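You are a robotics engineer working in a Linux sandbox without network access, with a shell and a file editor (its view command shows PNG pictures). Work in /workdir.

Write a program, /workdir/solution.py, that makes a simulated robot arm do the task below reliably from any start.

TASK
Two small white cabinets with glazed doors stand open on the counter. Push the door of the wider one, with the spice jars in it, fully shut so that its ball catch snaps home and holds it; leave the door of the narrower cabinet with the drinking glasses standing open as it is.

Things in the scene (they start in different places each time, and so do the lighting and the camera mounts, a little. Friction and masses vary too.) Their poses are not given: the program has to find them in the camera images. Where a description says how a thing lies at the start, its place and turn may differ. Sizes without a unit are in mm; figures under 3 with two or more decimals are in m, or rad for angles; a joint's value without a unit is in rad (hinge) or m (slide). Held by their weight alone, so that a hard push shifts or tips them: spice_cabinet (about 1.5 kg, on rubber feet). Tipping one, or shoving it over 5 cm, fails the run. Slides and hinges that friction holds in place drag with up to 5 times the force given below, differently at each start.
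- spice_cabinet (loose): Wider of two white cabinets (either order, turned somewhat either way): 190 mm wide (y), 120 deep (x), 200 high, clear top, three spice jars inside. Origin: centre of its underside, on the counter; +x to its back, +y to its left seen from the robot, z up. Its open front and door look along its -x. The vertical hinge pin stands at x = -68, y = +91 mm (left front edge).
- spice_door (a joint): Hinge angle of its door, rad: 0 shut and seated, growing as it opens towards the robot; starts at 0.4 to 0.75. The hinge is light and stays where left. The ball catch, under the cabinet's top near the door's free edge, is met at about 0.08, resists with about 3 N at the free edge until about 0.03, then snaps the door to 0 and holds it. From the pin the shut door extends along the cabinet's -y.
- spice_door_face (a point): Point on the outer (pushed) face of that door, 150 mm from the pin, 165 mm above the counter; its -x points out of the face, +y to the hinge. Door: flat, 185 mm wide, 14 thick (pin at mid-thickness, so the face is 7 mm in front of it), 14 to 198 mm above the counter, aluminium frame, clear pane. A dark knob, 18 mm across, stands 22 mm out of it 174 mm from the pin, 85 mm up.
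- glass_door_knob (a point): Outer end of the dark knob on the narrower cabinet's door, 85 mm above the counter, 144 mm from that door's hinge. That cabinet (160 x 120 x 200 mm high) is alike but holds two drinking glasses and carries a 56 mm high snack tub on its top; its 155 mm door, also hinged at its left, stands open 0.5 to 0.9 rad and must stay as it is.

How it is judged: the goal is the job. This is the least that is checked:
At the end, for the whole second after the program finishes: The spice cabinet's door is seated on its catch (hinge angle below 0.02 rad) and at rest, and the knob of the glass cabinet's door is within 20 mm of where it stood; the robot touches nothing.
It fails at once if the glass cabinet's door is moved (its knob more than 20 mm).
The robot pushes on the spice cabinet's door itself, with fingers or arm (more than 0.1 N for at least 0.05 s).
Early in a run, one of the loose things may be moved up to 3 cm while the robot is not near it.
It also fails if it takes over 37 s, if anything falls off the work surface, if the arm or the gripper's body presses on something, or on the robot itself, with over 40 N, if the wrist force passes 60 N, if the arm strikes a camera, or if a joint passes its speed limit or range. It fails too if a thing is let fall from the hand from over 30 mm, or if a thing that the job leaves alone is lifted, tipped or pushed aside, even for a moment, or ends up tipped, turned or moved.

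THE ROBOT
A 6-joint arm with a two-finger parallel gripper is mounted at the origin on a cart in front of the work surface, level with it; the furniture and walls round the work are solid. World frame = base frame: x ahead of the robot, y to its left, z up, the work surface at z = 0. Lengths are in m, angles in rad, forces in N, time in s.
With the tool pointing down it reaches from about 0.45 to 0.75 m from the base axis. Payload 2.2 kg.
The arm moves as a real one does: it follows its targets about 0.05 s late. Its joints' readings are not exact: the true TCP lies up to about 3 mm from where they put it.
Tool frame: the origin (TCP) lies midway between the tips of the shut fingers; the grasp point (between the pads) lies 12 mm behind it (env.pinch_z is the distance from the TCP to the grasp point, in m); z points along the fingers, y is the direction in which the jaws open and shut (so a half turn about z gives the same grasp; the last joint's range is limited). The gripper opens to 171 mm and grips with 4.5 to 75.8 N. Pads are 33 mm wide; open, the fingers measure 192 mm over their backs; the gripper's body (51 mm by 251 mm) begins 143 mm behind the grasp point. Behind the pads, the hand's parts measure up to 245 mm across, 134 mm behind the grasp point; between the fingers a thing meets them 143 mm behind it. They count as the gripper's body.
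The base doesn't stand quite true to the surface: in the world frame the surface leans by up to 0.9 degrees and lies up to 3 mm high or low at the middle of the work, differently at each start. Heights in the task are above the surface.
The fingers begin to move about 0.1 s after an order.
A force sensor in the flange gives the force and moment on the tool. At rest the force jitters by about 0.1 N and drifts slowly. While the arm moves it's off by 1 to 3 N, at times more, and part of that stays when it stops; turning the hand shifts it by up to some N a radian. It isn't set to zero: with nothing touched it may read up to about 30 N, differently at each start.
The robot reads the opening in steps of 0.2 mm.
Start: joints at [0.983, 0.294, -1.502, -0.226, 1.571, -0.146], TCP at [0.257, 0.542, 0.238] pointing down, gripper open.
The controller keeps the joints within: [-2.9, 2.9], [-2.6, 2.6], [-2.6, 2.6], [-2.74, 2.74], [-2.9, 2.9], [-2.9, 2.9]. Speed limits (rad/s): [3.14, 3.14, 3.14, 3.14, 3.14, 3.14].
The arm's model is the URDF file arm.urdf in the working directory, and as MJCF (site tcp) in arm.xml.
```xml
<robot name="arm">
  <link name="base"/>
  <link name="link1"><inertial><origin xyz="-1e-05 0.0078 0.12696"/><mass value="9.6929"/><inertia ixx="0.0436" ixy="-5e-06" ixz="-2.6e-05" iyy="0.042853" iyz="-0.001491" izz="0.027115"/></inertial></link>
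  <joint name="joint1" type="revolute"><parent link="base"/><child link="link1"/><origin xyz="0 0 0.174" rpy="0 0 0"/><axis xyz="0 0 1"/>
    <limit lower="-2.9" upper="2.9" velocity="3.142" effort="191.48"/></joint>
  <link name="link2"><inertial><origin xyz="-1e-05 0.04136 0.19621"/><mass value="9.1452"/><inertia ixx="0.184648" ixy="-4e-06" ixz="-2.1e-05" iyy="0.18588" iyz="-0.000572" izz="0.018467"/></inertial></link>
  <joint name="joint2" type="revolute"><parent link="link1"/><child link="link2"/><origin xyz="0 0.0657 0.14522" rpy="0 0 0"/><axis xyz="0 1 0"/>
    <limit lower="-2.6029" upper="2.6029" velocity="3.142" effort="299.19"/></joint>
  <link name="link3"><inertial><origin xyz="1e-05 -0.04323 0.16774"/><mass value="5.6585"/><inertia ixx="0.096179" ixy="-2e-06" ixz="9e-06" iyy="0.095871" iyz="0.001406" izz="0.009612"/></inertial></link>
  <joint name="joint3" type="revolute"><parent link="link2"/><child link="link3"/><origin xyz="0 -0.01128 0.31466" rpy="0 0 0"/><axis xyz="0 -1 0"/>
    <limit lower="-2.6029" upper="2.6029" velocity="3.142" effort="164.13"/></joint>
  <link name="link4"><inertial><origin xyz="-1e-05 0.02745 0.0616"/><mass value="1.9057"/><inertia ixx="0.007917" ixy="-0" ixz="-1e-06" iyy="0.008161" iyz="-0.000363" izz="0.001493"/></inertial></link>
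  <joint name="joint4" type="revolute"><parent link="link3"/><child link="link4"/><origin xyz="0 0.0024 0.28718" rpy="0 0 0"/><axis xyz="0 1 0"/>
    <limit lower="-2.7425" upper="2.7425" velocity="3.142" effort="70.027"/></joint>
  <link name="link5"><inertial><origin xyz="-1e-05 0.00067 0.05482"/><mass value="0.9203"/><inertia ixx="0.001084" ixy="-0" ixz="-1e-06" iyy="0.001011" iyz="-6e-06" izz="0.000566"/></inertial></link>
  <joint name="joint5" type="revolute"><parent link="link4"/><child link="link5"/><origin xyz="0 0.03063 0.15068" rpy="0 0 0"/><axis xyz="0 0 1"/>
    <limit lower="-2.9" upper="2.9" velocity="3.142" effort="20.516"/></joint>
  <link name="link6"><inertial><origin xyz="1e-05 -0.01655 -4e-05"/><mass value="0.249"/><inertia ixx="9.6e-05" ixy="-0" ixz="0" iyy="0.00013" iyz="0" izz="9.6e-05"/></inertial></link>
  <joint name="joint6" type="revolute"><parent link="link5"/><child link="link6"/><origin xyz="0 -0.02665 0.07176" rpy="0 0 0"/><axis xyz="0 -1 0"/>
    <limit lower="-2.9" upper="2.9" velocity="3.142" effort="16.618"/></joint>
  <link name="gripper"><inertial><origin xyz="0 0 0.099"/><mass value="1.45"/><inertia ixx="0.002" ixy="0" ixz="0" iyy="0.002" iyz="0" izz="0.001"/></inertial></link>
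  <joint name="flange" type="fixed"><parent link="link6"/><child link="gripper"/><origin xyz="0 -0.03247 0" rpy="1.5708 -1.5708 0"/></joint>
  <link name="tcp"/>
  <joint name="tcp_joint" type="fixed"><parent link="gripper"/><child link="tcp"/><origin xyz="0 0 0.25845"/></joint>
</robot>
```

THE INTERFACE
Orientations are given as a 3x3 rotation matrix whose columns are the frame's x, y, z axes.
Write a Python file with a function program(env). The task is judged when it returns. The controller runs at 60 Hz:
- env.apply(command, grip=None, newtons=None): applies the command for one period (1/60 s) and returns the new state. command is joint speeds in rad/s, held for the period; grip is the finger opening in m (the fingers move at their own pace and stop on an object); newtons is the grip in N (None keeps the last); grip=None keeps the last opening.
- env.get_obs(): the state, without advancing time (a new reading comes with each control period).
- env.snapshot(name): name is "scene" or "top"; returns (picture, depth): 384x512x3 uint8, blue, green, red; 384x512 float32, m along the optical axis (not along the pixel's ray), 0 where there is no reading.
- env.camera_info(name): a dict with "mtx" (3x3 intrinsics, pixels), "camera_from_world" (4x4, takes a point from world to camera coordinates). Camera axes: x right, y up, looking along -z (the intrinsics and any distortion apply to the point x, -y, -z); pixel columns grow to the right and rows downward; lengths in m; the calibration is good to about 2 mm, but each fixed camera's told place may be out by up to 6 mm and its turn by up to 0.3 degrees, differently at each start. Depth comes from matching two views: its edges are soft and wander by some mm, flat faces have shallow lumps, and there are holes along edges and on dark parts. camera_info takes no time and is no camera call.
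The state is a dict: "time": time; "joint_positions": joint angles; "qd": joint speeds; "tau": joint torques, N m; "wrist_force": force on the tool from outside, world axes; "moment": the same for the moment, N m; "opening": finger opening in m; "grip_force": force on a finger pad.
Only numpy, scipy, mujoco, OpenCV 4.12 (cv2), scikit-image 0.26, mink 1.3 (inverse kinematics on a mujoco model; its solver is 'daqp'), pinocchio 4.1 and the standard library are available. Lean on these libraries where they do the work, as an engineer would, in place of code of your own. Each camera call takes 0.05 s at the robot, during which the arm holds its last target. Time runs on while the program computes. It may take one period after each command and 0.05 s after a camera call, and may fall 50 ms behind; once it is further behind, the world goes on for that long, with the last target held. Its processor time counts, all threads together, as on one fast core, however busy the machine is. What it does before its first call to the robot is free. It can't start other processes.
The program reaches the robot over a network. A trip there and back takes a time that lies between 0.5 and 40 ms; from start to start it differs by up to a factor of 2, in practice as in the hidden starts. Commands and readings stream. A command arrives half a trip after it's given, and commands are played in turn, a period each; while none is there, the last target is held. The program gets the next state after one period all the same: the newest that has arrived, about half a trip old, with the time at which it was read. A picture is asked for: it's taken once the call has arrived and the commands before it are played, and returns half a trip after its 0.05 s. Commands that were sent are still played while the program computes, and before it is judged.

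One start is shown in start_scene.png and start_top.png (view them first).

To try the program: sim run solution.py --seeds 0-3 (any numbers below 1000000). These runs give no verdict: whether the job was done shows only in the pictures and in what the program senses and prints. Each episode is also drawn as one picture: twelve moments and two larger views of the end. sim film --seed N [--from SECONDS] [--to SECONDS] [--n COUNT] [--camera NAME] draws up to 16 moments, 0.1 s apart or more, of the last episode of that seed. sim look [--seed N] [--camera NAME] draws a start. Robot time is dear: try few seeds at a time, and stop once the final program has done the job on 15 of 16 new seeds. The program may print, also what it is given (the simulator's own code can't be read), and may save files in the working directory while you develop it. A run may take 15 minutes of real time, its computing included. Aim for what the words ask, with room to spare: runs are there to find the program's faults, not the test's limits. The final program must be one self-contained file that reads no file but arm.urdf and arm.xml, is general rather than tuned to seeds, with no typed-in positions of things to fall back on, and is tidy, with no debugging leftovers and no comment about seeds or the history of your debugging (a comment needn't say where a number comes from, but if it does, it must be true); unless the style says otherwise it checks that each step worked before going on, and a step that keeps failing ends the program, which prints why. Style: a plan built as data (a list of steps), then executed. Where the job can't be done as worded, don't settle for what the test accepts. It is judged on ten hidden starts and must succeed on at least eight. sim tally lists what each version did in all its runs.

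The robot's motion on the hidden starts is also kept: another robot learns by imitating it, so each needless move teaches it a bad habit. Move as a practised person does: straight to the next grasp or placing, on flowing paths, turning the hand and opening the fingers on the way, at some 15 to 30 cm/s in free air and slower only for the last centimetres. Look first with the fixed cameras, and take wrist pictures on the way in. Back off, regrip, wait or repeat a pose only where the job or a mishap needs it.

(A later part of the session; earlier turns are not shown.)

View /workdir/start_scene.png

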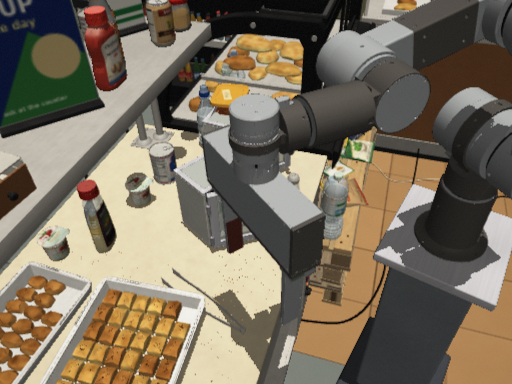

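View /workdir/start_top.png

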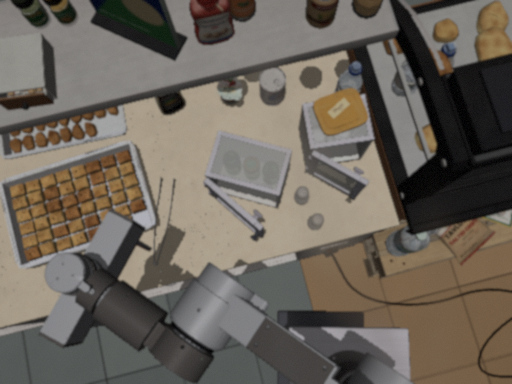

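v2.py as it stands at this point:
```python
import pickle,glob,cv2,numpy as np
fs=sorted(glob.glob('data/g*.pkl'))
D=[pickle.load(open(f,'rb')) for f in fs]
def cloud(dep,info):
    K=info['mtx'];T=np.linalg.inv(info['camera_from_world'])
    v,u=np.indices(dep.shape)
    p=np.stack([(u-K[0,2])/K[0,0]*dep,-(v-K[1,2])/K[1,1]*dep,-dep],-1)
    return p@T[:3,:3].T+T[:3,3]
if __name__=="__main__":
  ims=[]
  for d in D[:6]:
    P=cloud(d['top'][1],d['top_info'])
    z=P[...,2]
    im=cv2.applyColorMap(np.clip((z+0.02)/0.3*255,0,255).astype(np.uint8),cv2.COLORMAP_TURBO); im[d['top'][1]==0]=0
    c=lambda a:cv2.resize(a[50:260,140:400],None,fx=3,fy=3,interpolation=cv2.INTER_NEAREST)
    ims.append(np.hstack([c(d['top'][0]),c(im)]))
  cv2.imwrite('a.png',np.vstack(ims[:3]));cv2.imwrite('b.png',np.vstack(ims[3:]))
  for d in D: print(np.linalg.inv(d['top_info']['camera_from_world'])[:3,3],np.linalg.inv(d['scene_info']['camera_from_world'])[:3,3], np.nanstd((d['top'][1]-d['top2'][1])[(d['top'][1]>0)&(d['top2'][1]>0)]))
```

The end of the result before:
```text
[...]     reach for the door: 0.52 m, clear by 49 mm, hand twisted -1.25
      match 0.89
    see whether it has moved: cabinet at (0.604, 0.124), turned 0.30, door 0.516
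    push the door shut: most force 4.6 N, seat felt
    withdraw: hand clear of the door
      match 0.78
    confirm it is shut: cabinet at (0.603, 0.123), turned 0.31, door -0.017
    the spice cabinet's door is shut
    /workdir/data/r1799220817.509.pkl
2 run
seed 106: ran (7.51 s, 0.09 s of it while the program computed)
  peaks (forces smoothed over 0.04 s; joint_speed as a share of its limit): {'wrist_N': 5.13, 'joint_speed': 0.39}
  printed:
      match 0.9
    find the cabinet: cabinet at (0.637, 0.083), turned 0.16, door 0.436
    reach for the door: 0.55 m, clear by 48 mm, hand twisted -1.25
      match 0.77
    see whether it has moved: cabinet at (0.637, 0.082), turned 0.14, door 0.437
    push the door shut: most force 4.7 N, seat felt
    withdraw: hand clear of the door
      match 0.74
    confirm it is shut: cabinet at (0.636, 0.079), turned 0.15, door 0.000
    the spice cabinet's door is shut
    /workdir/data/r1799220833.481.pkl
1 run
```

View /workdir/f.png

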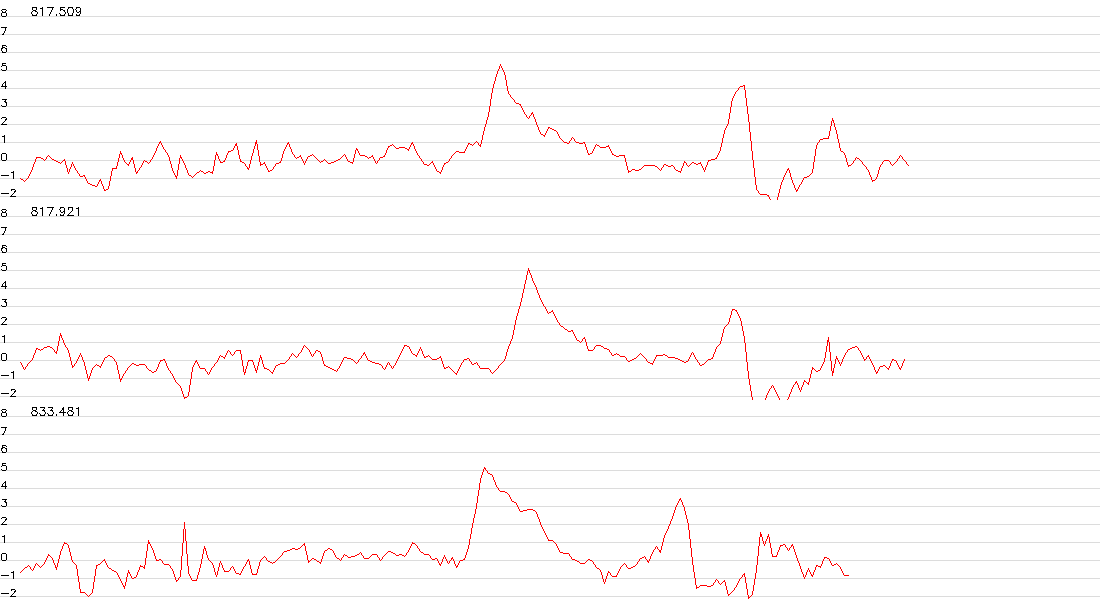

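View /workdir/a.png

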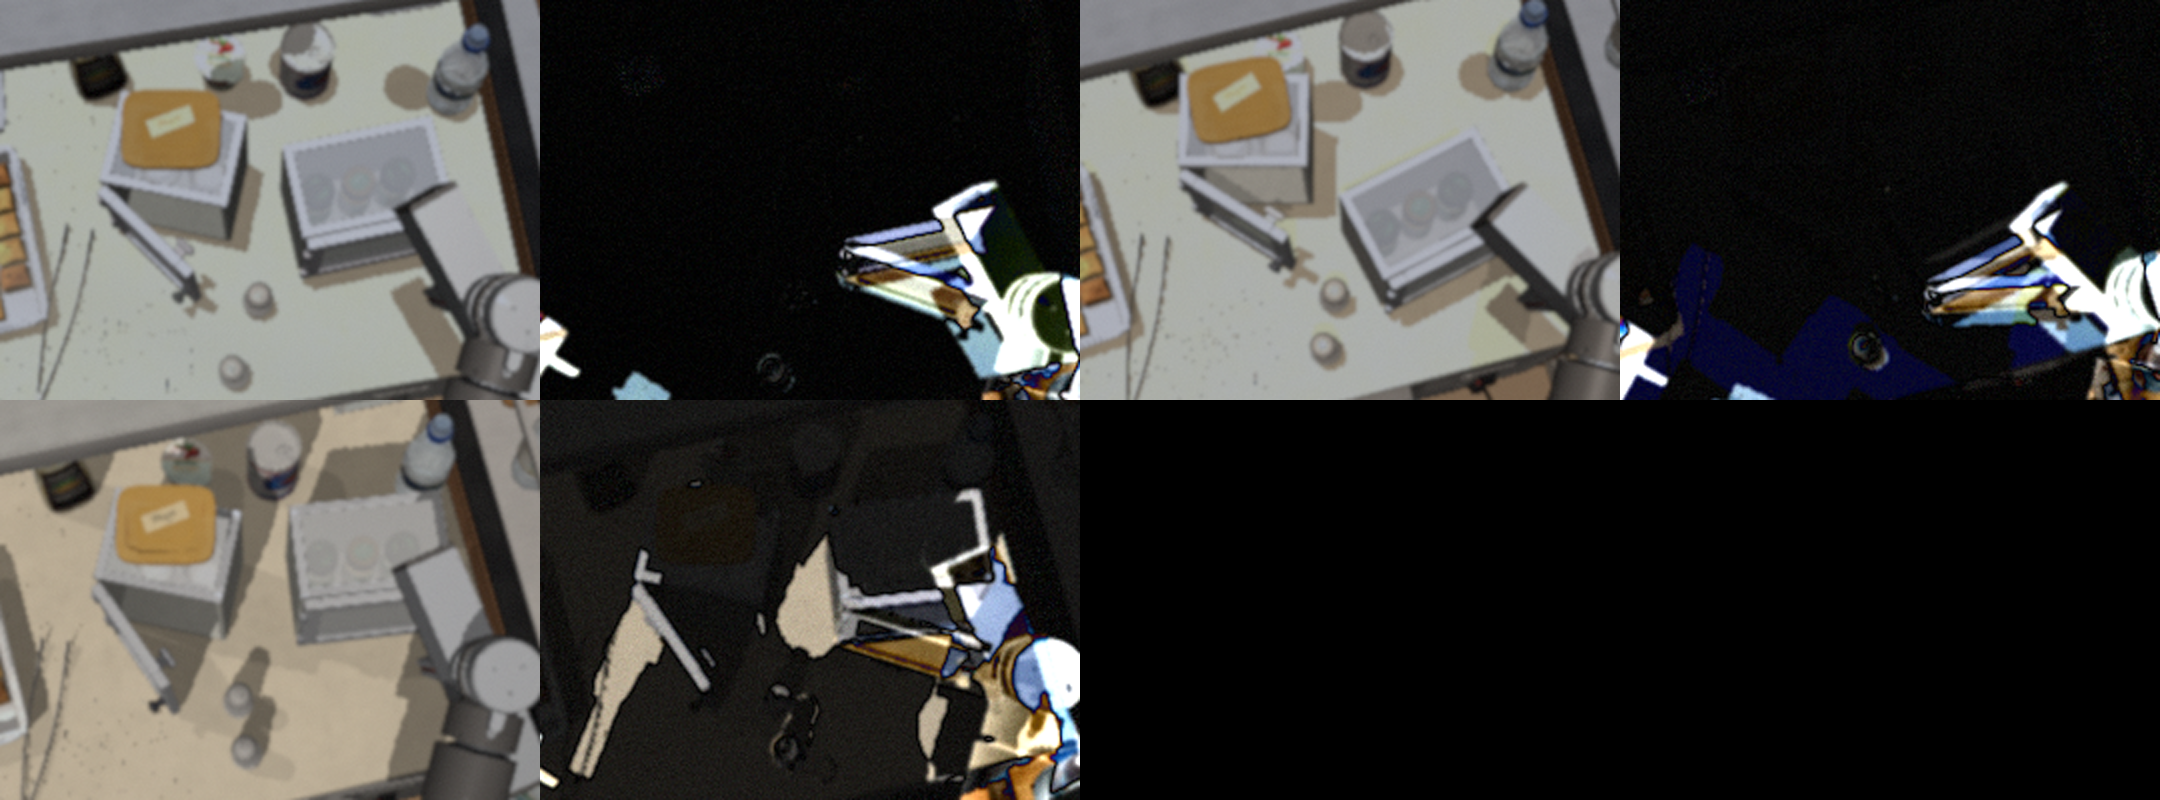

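```bash
cd /workdir; python - <<'E'
import pickle,glob,numpy as np
from v2 import cloud
pics=pickle.load(open(sorted(glob.glob('data/r*.pkl'))[-1],'rb'))[1]
for p in (pics[0],pics[2]):
    P=cloud(p[2][1],p[3])[165:240,178:222].reshape(-1,3); P=P[(P[:,2]>.18)&(P[:,2]<.22)]
    c=P[:,:2].mean(0); v=np.linalg.svd(P[:,:2]-c)[2][0]; print('glass door top',c.round(4),np.arctan(v[1]/v[0]).round(3),len(P))
E
sim run solution.py --seeds 200-215 | grep -v -e withdraw -e printed -e drawn -e "door is shut"; sim tally | tail -1
for s in $(seq 200 215); do sim film --seed $s --camera top --n 2 | awk '{print $2}'; done > films.txt; python - <<'E'
import cv2,numpy as np
out=[]
for l in open('films.txt'):
    im=cv2.imread(l.strip()); h,w=im.shape[:2]; tw=w//2
    c=lambda k:cv2.resize(im[int(h*.15):int(h*.68),k*tw+int(tw*.25):k*tw+int(tw*.8)],(250,180),interpolation=cv2.INTER_AREA)
    out.append(np.hstack([c(0),c(1)]))
cv2.imwrite('a.png',np.vstack([np.hstack(out[i:i+4]) for i in range(0,16,4)]))
E
```

View /workdir/a.png

```text
glass door top [0.497  0.3559] 0.666 167
glass door top [0.4946 0.3543] 0.659 156
seed 200: ran (6.82 s, 0.15 s of it while the program computed)
  peaks (forces smoothed over 0.04 s; joint_speed as a share of its limit): {'wrist_N': 6.73, 'joint_speed': 0.27}
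    find the cabinet: cabinet at (0.536, 0.349), turned 0.18, door 0.543
    reach for the door: 0.26 m, clear by 46 mm, hand twisted 0.00
    see whether it has moved: cabinet at (0.535, 0.349), turned 0.18, door 0.530
    push the door shut: most force 4.7 N, seat felt
    confirm it is shut: cabinet at (0.533, 0.349), turned 0.16, door -0.026
seed 201: ran (7.01 s, 0.16 s of it while the program computed)
  peaks (forces smoothed over 0.04 s; joint_speed as a share of its limit): {'wrist_N': 5.63, 'joint_speed': 0.23}
    find the cabinet: cabinet at (0.599, 0.314), turned -0.04, door 0.744
    reach for the door: 0.24 m, clear by 47 mm, hand twisted 0.00
    see whether it has moved: cabinet at (0.599, 0.314), turned -0.04, door 0.752
    push the door shut: most force 5.2 N, seat felt
    confirm it is shut: cabinet at (0.596, 0.313), turned -0.04, door -0.016
seed 202: ran (6.81 s, 0.16 s of it while the program computed)
  peaks (forces smoothed over 0.04 s; joint_speed as a share of its limit): {'wrist_N': 4.89, 'joint_speed': 0.25}
    find the cabinet: cabinet at (0.640, 0.256), turned -0.02, door 0.724
    reach for the door: 0.31 m, clear by 48 mm, hand twisted -0.25
    see whether it has moved: cabinet at (0.642, 0.255), turned -0.00, door 0.744
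    push the door shut: most force 5.4 N, seat felt
    confirm it is shut: cabinet at (0.639, 0.256), turned -0.03, door -0.023
seed 203: ran (6.92 s, 0.15 s of it while the program computed)
  peaks (forces smoothed over 0.04 s; joint_speed as a share of its limit): {'wrist_N': 5.82, 'joint_speed': 0.23}
    find the cabinet: cabinet at (0.631, 0.327), turned 0.03, door 0.718
    reach for the door: 0.26 m, clear by 48 mm, hand twisted 0.00
    see whether it has moved: cabinet at (0.631, 0.326), turned 0.02, door 0.719
    push the door shut: most force 5.5 N, seat felt
    confirm it is shut: cabinet at (0.628, 0.324), turned 0.02, door -0.015
seed 204: ran (6.57 s, 0.15 s of it while the program computed)
  peaks (forces smoothed over 0.04 s; joint_speed as a share of its limit): {'wrist_N': 4.62, 'joint_speed': 0.23}
    find the cabinet: cabinet at (0.582, 0.321), turned -0.10, door 0.680
    reach for the door: 0.22 m, clear by 48 mm, hand twisted 0.00
    see whether it has moved: cabinet at (0.581, 0.320), turned -0.09, door 0.681
    push the door shut: most force 4.1 N, seat felt
    confirm it is shut: cabinet at (0.580, 0.321), turned -0.12, door -0.011
seed 205: ran (6.82 s, 0.16 s of it while the program computed)
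  peaks (forces smoothed over 0.04 s; joint_speed as a share of its limit): {'wrist_N': 5.57, 'joint_speed': 0.25}
    find the cabinet: cabinet at (0.586, 0.338), turned -0.13, door 0.732
    reach for the door: 0.19 m, clear by 47 mm, hand twisted 0.00
    see whether it has moved: cabinet at (0.587, 0.338), turned -0.12, door 0.751
    push the door shut: most force 4.7 N, seat felt
    confirm it is shut: cabinet at (0.584, 0.338), turned -0.14, door -0.018
seed 206: ran (6.98 s, 0.15 s of it while the program computed)
  peaks (forces smoothed over 0.04 s; joint_speed as a share of its limit): {'wrist_N': 5.84, 'joint_speed': 0.23}
    find the cabinet: cabinet at (0.638, 0.293), turned -0.10, door 0.688
    reach for the door: 0.27 m, clear by 46 mm, hand twisted 0.00
    see whether it has moved: cabinet at (0.640, 0.293), turned -0.10, door 0.694
    push the door shut: most force 5.4 N, seat felt
    confirm it is shut: cabinet at (0.635, 0.293), turned -0.10, door -0.018
seed 207: ran (6.92 s, 0.17 s of it while the program computed)
  peaks (forces smoothed over 0.04 s; joint_speed as a share of its limit): {'wrist_N': 5.31, 'joint_speed': 0.32}
    find the cabinet: cabinet at (0.525, 0.314), turned -0.31, door 0.759
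    reach for the door: 0.15 m, clear by 44 mm, hand twisted 0.00
    see whether it has moved: cabinet at (0.525, 0.313), turned -0.30, door 0.772
    push the door shut: most force 5.2 N, seat felt
    confirm it is shut: cabinet at (0.524, 0.314), turned -0.34, door -0.004
seed 208: ran (6.79 s, 0.19 s of it while the program computed)
  peaks (forces smoothed over 0.04 s; joint_speed as a share of its limit): {'wrist_N': 5.6, 'joint_speed': 0.26}
    find the cabinet: cabinet at (0.599, 0.292), turned 0.05, door 0.470
    reach for the door: 0.32 m, clear by 43 mm, hand twisted 0.00
    see whether it has moved: cabinet at (0.599, 0.292), turned 0.04, door 0.455
    push the door shut: most force 3.9 N, seat felt
    confirm it is shut: cabinet at (0.595, 0.292), turned 0.03, door -0.040
seed 209: ran (6.97 s, 0.14 s of it while the program computed)
  peaks (forces smoothed over 0.04 s; joint_speed as a share of its limit): {'wrist_N': 6.73, 'joint_speed': 0.25}
    find the cabinet: cabinet at (0.621, 0.125), turned -0.29, door 0.541
    reach for the door: 0.40 m, clear by 45 mm, hand twisted 0.00
    see whether it has moved: cabinet at (0.620, 0.126), turned -0.30, door 0.531
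    push the door shut: most force 4.7 N, seat felt
    confirm it is shut: cabinet at (0.618, 0.128), turned -0.31, door -0.017
seed 210: ran (6.77 s, 0.19 s of it while the program computed)
  peaks (forces smoothed over 0.04 s; joint_speed as a share of its limit): {'wrist_N': 8.31, 'joint_speed': 0.31}
    find the cabinet: cabinet at (0.552, 0.176), turned -0.03, door 0.639
    reach for the door: 0.37 m, clear by 43 mm, hand twisted 0.00
    see whether it has moved: cabinet at (0.552, 0.174), turned -0.04, door 0.666
    push the door shut: most force 4.7 N, seat felt
    confirm it is shut: cabinet at (0.550, 0.175), turned -0.05, door -0.006
seed 211: ran (6.84 s, 0.11 s of it while the program computed)
  peaks (forces smoothed over 0.04 s; joint_speed as a share of its limit): {'wrist_N': 4.91, 'joint_speed': 0.26}
    find the cabinet: cabinet at (0.628, 0.290), turned 0.17, door 0.631
    reach for the door: 0.33 m, clear by 46 mm, hand twisted 0.00
    see whether it has moved: cabinet at (0.629, 0.289), turned 0.18, door 0.645
    push the door shut: most force 4.3 N, seat felt
    confirm it is shut: cabinet at (0.626, 0.290), turned 0.15, door -0.016
seed 212: ran (7.17 s, 0.09 s of it while the program computed)
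  peaks (forces smoothed over 0.04 s; joint_speed as a share of its limit): {'wrist_N': 5.45, 'joint_speed': 0.47}
    find the cabinet: cabinet at (0.586, 0.019), turned -0.04, door 0.658
    reach for the door: 0.52 m, clear by 46 mm, hand twisted -0.75
    see whether it has moved: cabinet at (0.586, 0.020), turned -0.04, door 0.379
    push the door shut: most force 4.0 N, seat felt
    confirm it is shut: cabinet at (0.585, 0.019), turned -0.03, door 0.041
seed 213: ran (7.34 s, 0.09 s of it while the program computed)
  peaks (forces smoothed over 0.04 s; joint_speed as a share of its limit): {'wrist_N': 5.64, 'joint_speed': 0.48}
    find the cabinet: cabinet at (0.677, 0.136), turned 0.24, door 0.443
    reach for the door: 0.53 m, clear by 45 mm, hand twisted -0.75
    see whether it has moved: cabinet at (0.676, 0.135), turned 0.22, door 0.461
    push the door shut: most force 5.3 N, seat felt
    confirm it is shut: cabinet at (0.674, 0.135), turned 0.22, door -0.020
seed 214: ran (6.97 s, 0.15 s of it while the program computed)
  peaks (forces smoothed over 0.04 s; joint_speed as a share of its limit): {'wrist_N': 5.26, 'joint_speed': 0.27}
    find the cabinet: cabinet at (0.624, 0.271), turned 0.16, door 0.661
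    reach for the door: 0.34 m, clear by 47 mm, hand twisted -0.50
    see whether it has moved: cabinet at (0.623, 0.271), turned 0.17, door 0.655
    push the door shut: most force 5.8 N, seat felt
    confirm it is shut: cabinet at (0.620, 0.270), turned 0.15, door -0.022
seed 215: ran (6.66 s, 0.11 s of it while the program computed)
  peaks (forces smoothed over 0.04 s; joint_speed as a share of its limit): {'wrist_N': 6.09, 'joint_speed': 0.25}
    find the cabinet: cabinet at (0.611, 0.325), turned 0.15, door 0.513
    reach for the door: 0.31 m, clear by 47 mm, hand twisted 0.00
    see whether it has moved: cabinet at (0.612, 0.326), turned 0.15, door 0.521
    push the door shut: most force 4.0 N, seat felt
    confirm it is shut: cabinet at (0.610, 0.326), turned 0.12, door -0.019
16 run
version 8, solution.py as it stands: 16 runs, on seeds 200-215; peak wrist force 8 N, highest fall 0 mm, largest shift of a thing to be left alone 3 mm
```

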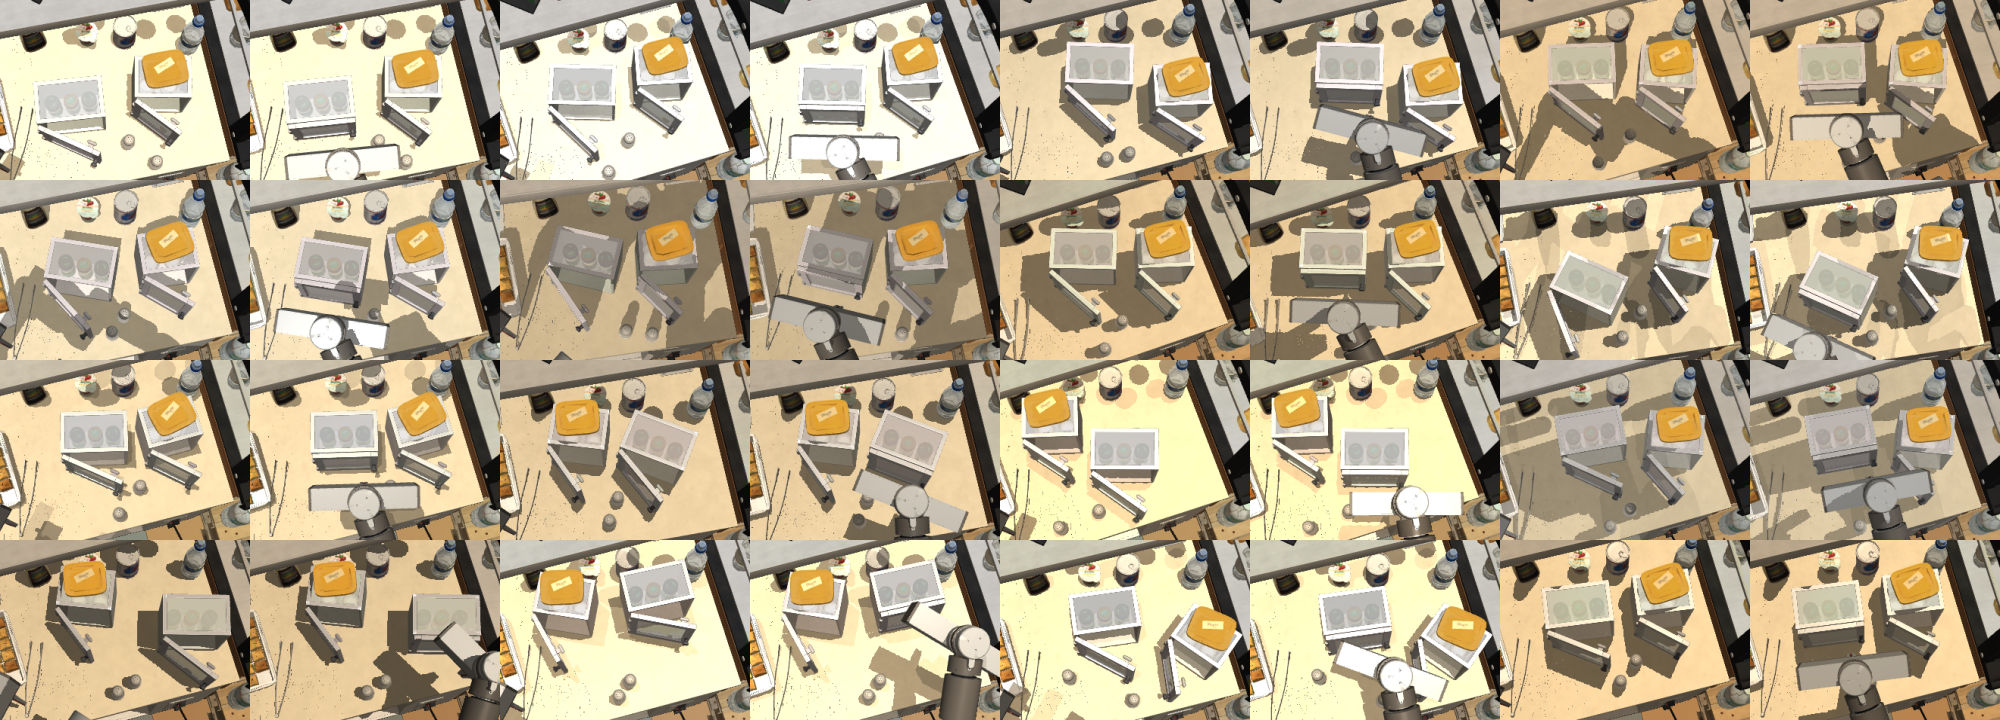

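```bash
cd /workdir; ls pics | grep -e _212 -e _210; sim film --seed 212 --camera top --from 2.2 --to 5.6 --n 12; python - <<'E'
import cv2,glob,numpy as np
o=[]
for s in (212,207,210):
    im=cv2.imread(glob.glob(f'pics/film_*_{s}.png')[0])[675:]
    x=(300,850) if s==212 else (180,800)
    o.append(np.hstack([cv2.resize(im[100:260,x[0]:x[0]+200],None,fx=4,fy=4,interpolation=cv2.INTER_CUBIC),cv2.resize(im[100:260+0,x[1]-50:x[1]+150],None,fx=4,fy=4,interpolation=cv2.INTER_CUBIC)]))
cv2.imwrite('b.png',np.vstack(o))
E
cp $(ls -t pics/part_*_212.png | head -1) c.png
```

View /workdir/b.png

View /workdir/c.png

```text
film_56_210.png
film_56_212.png
part_27_210.png
part_29_212.png
picture: /workdir/pics/part_33_212.png
```

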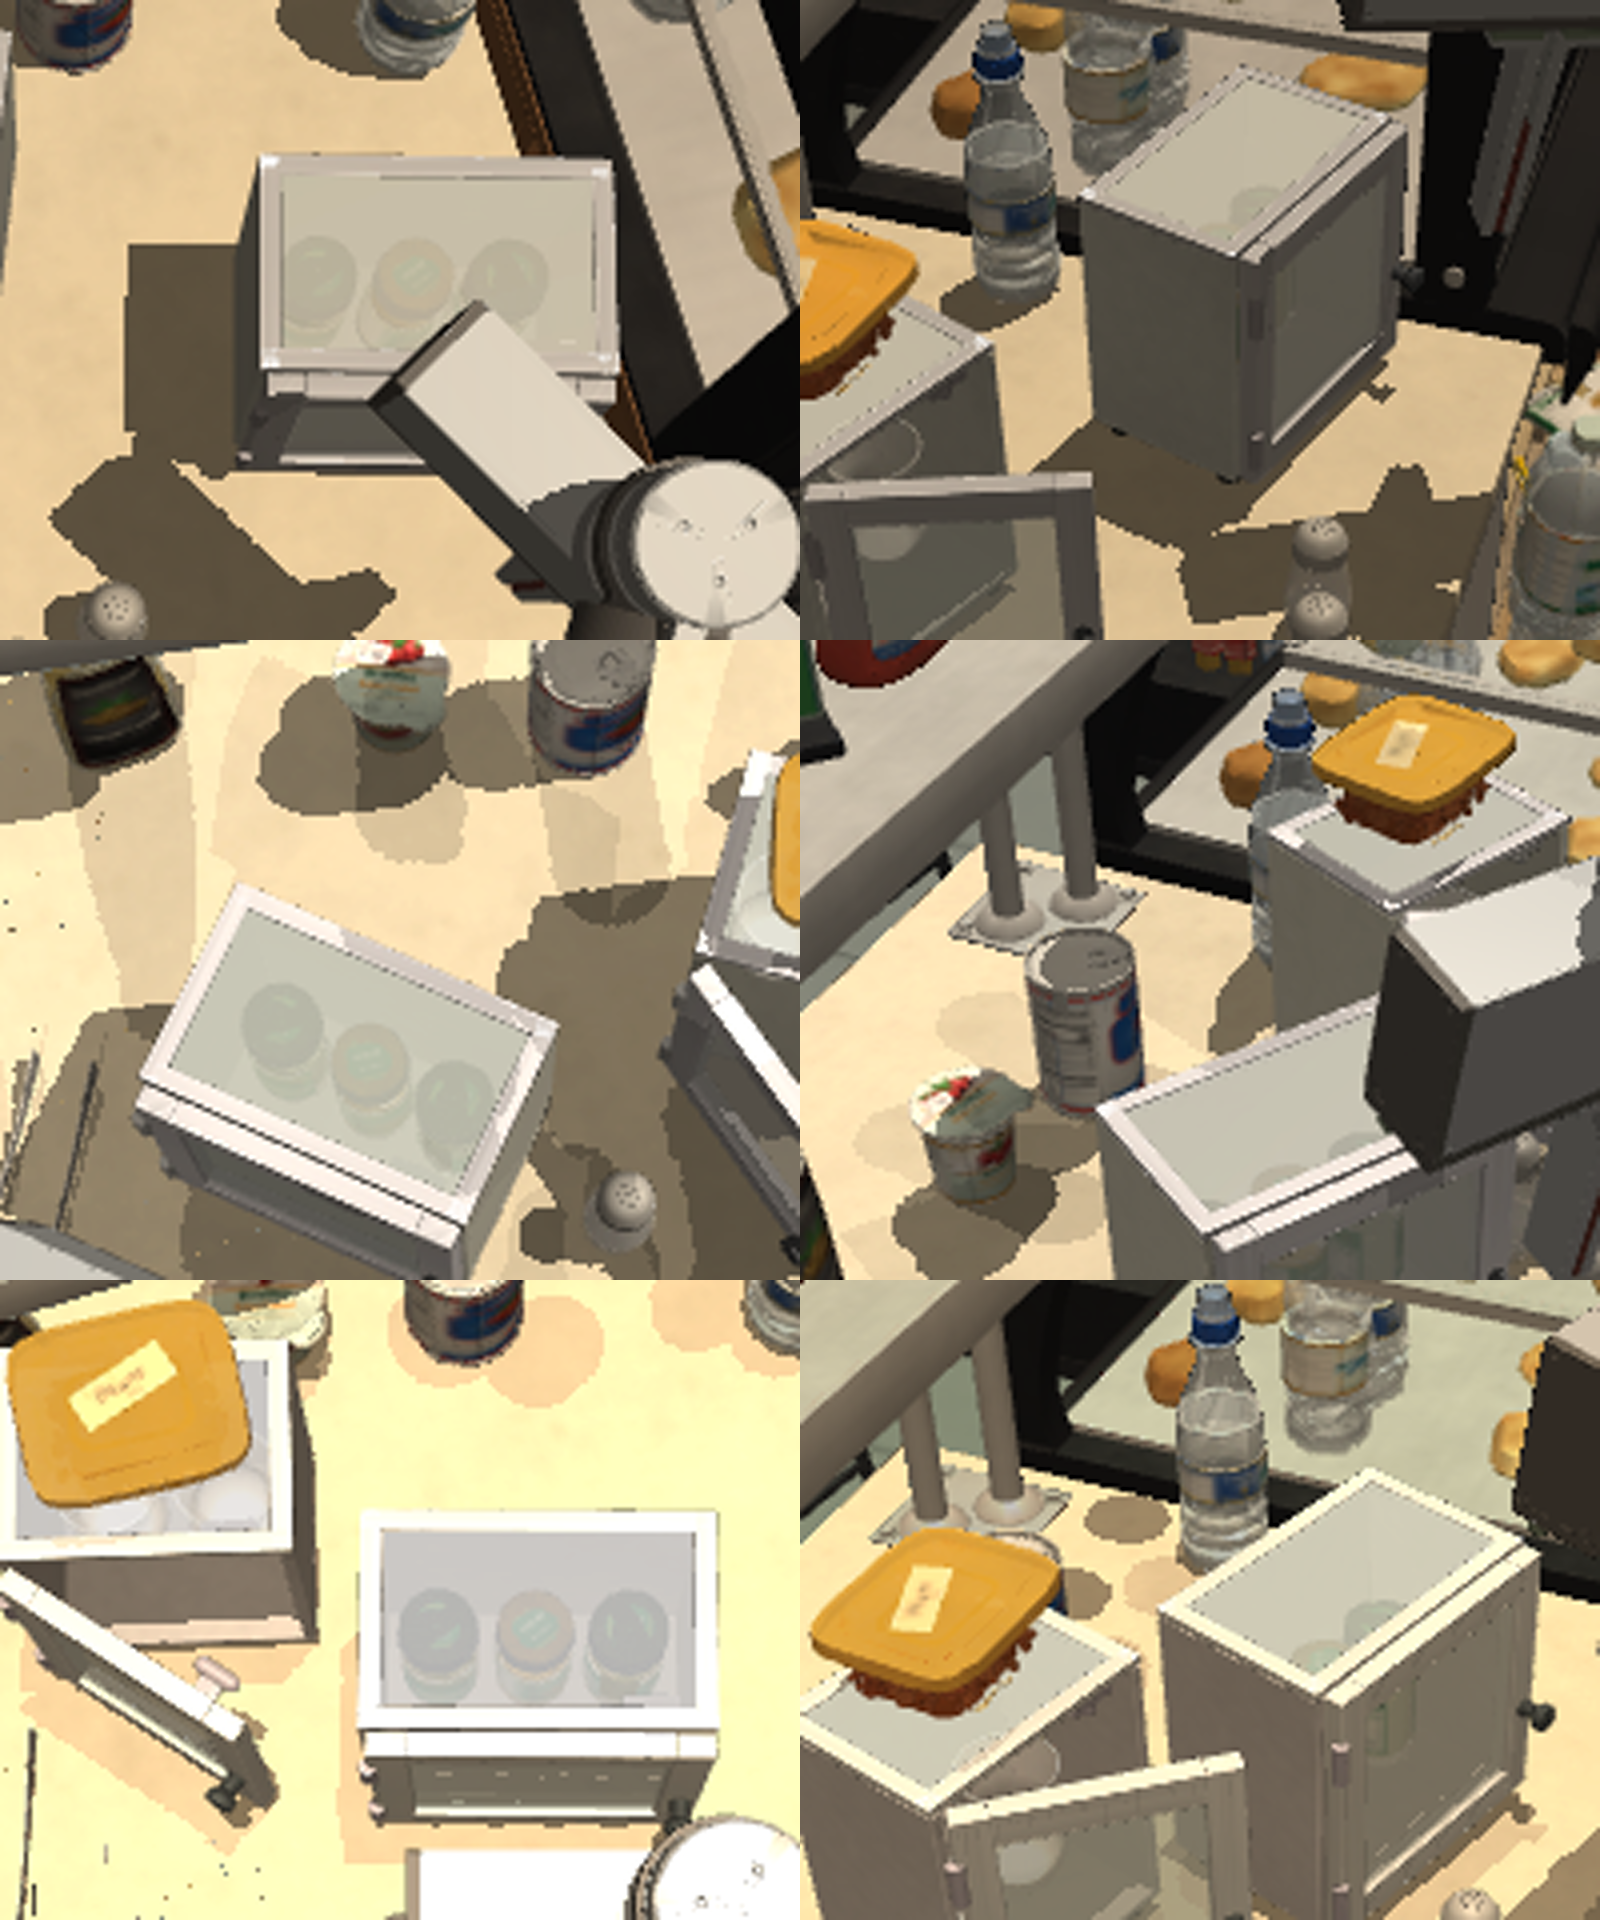

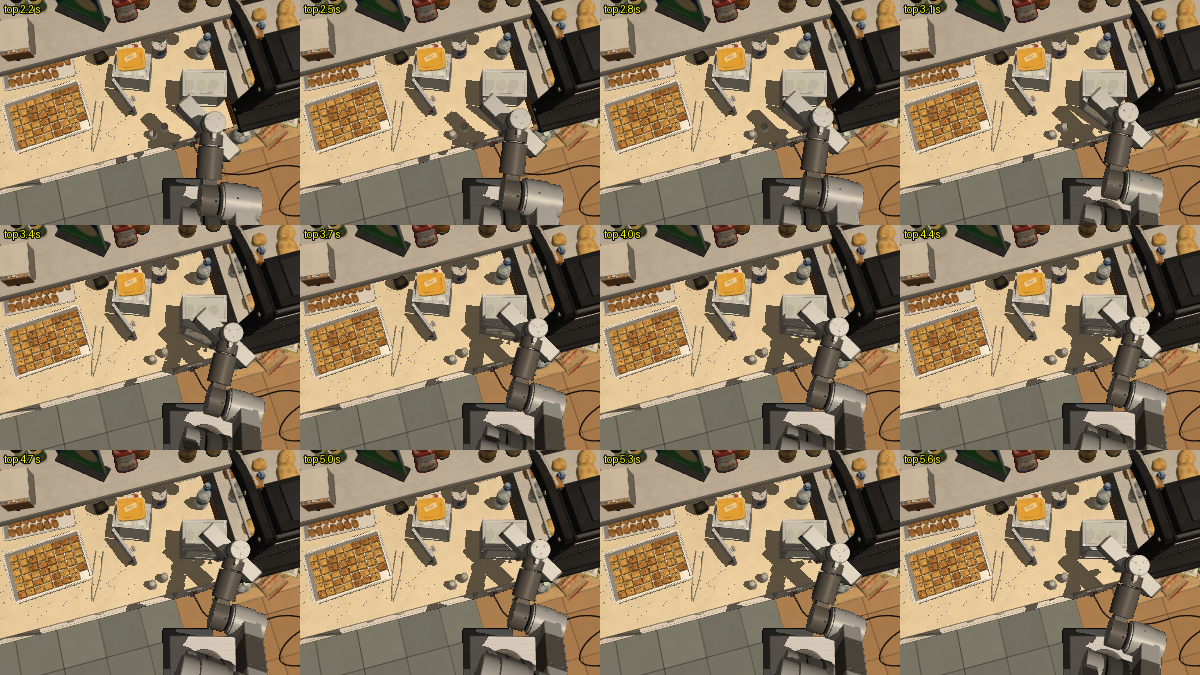

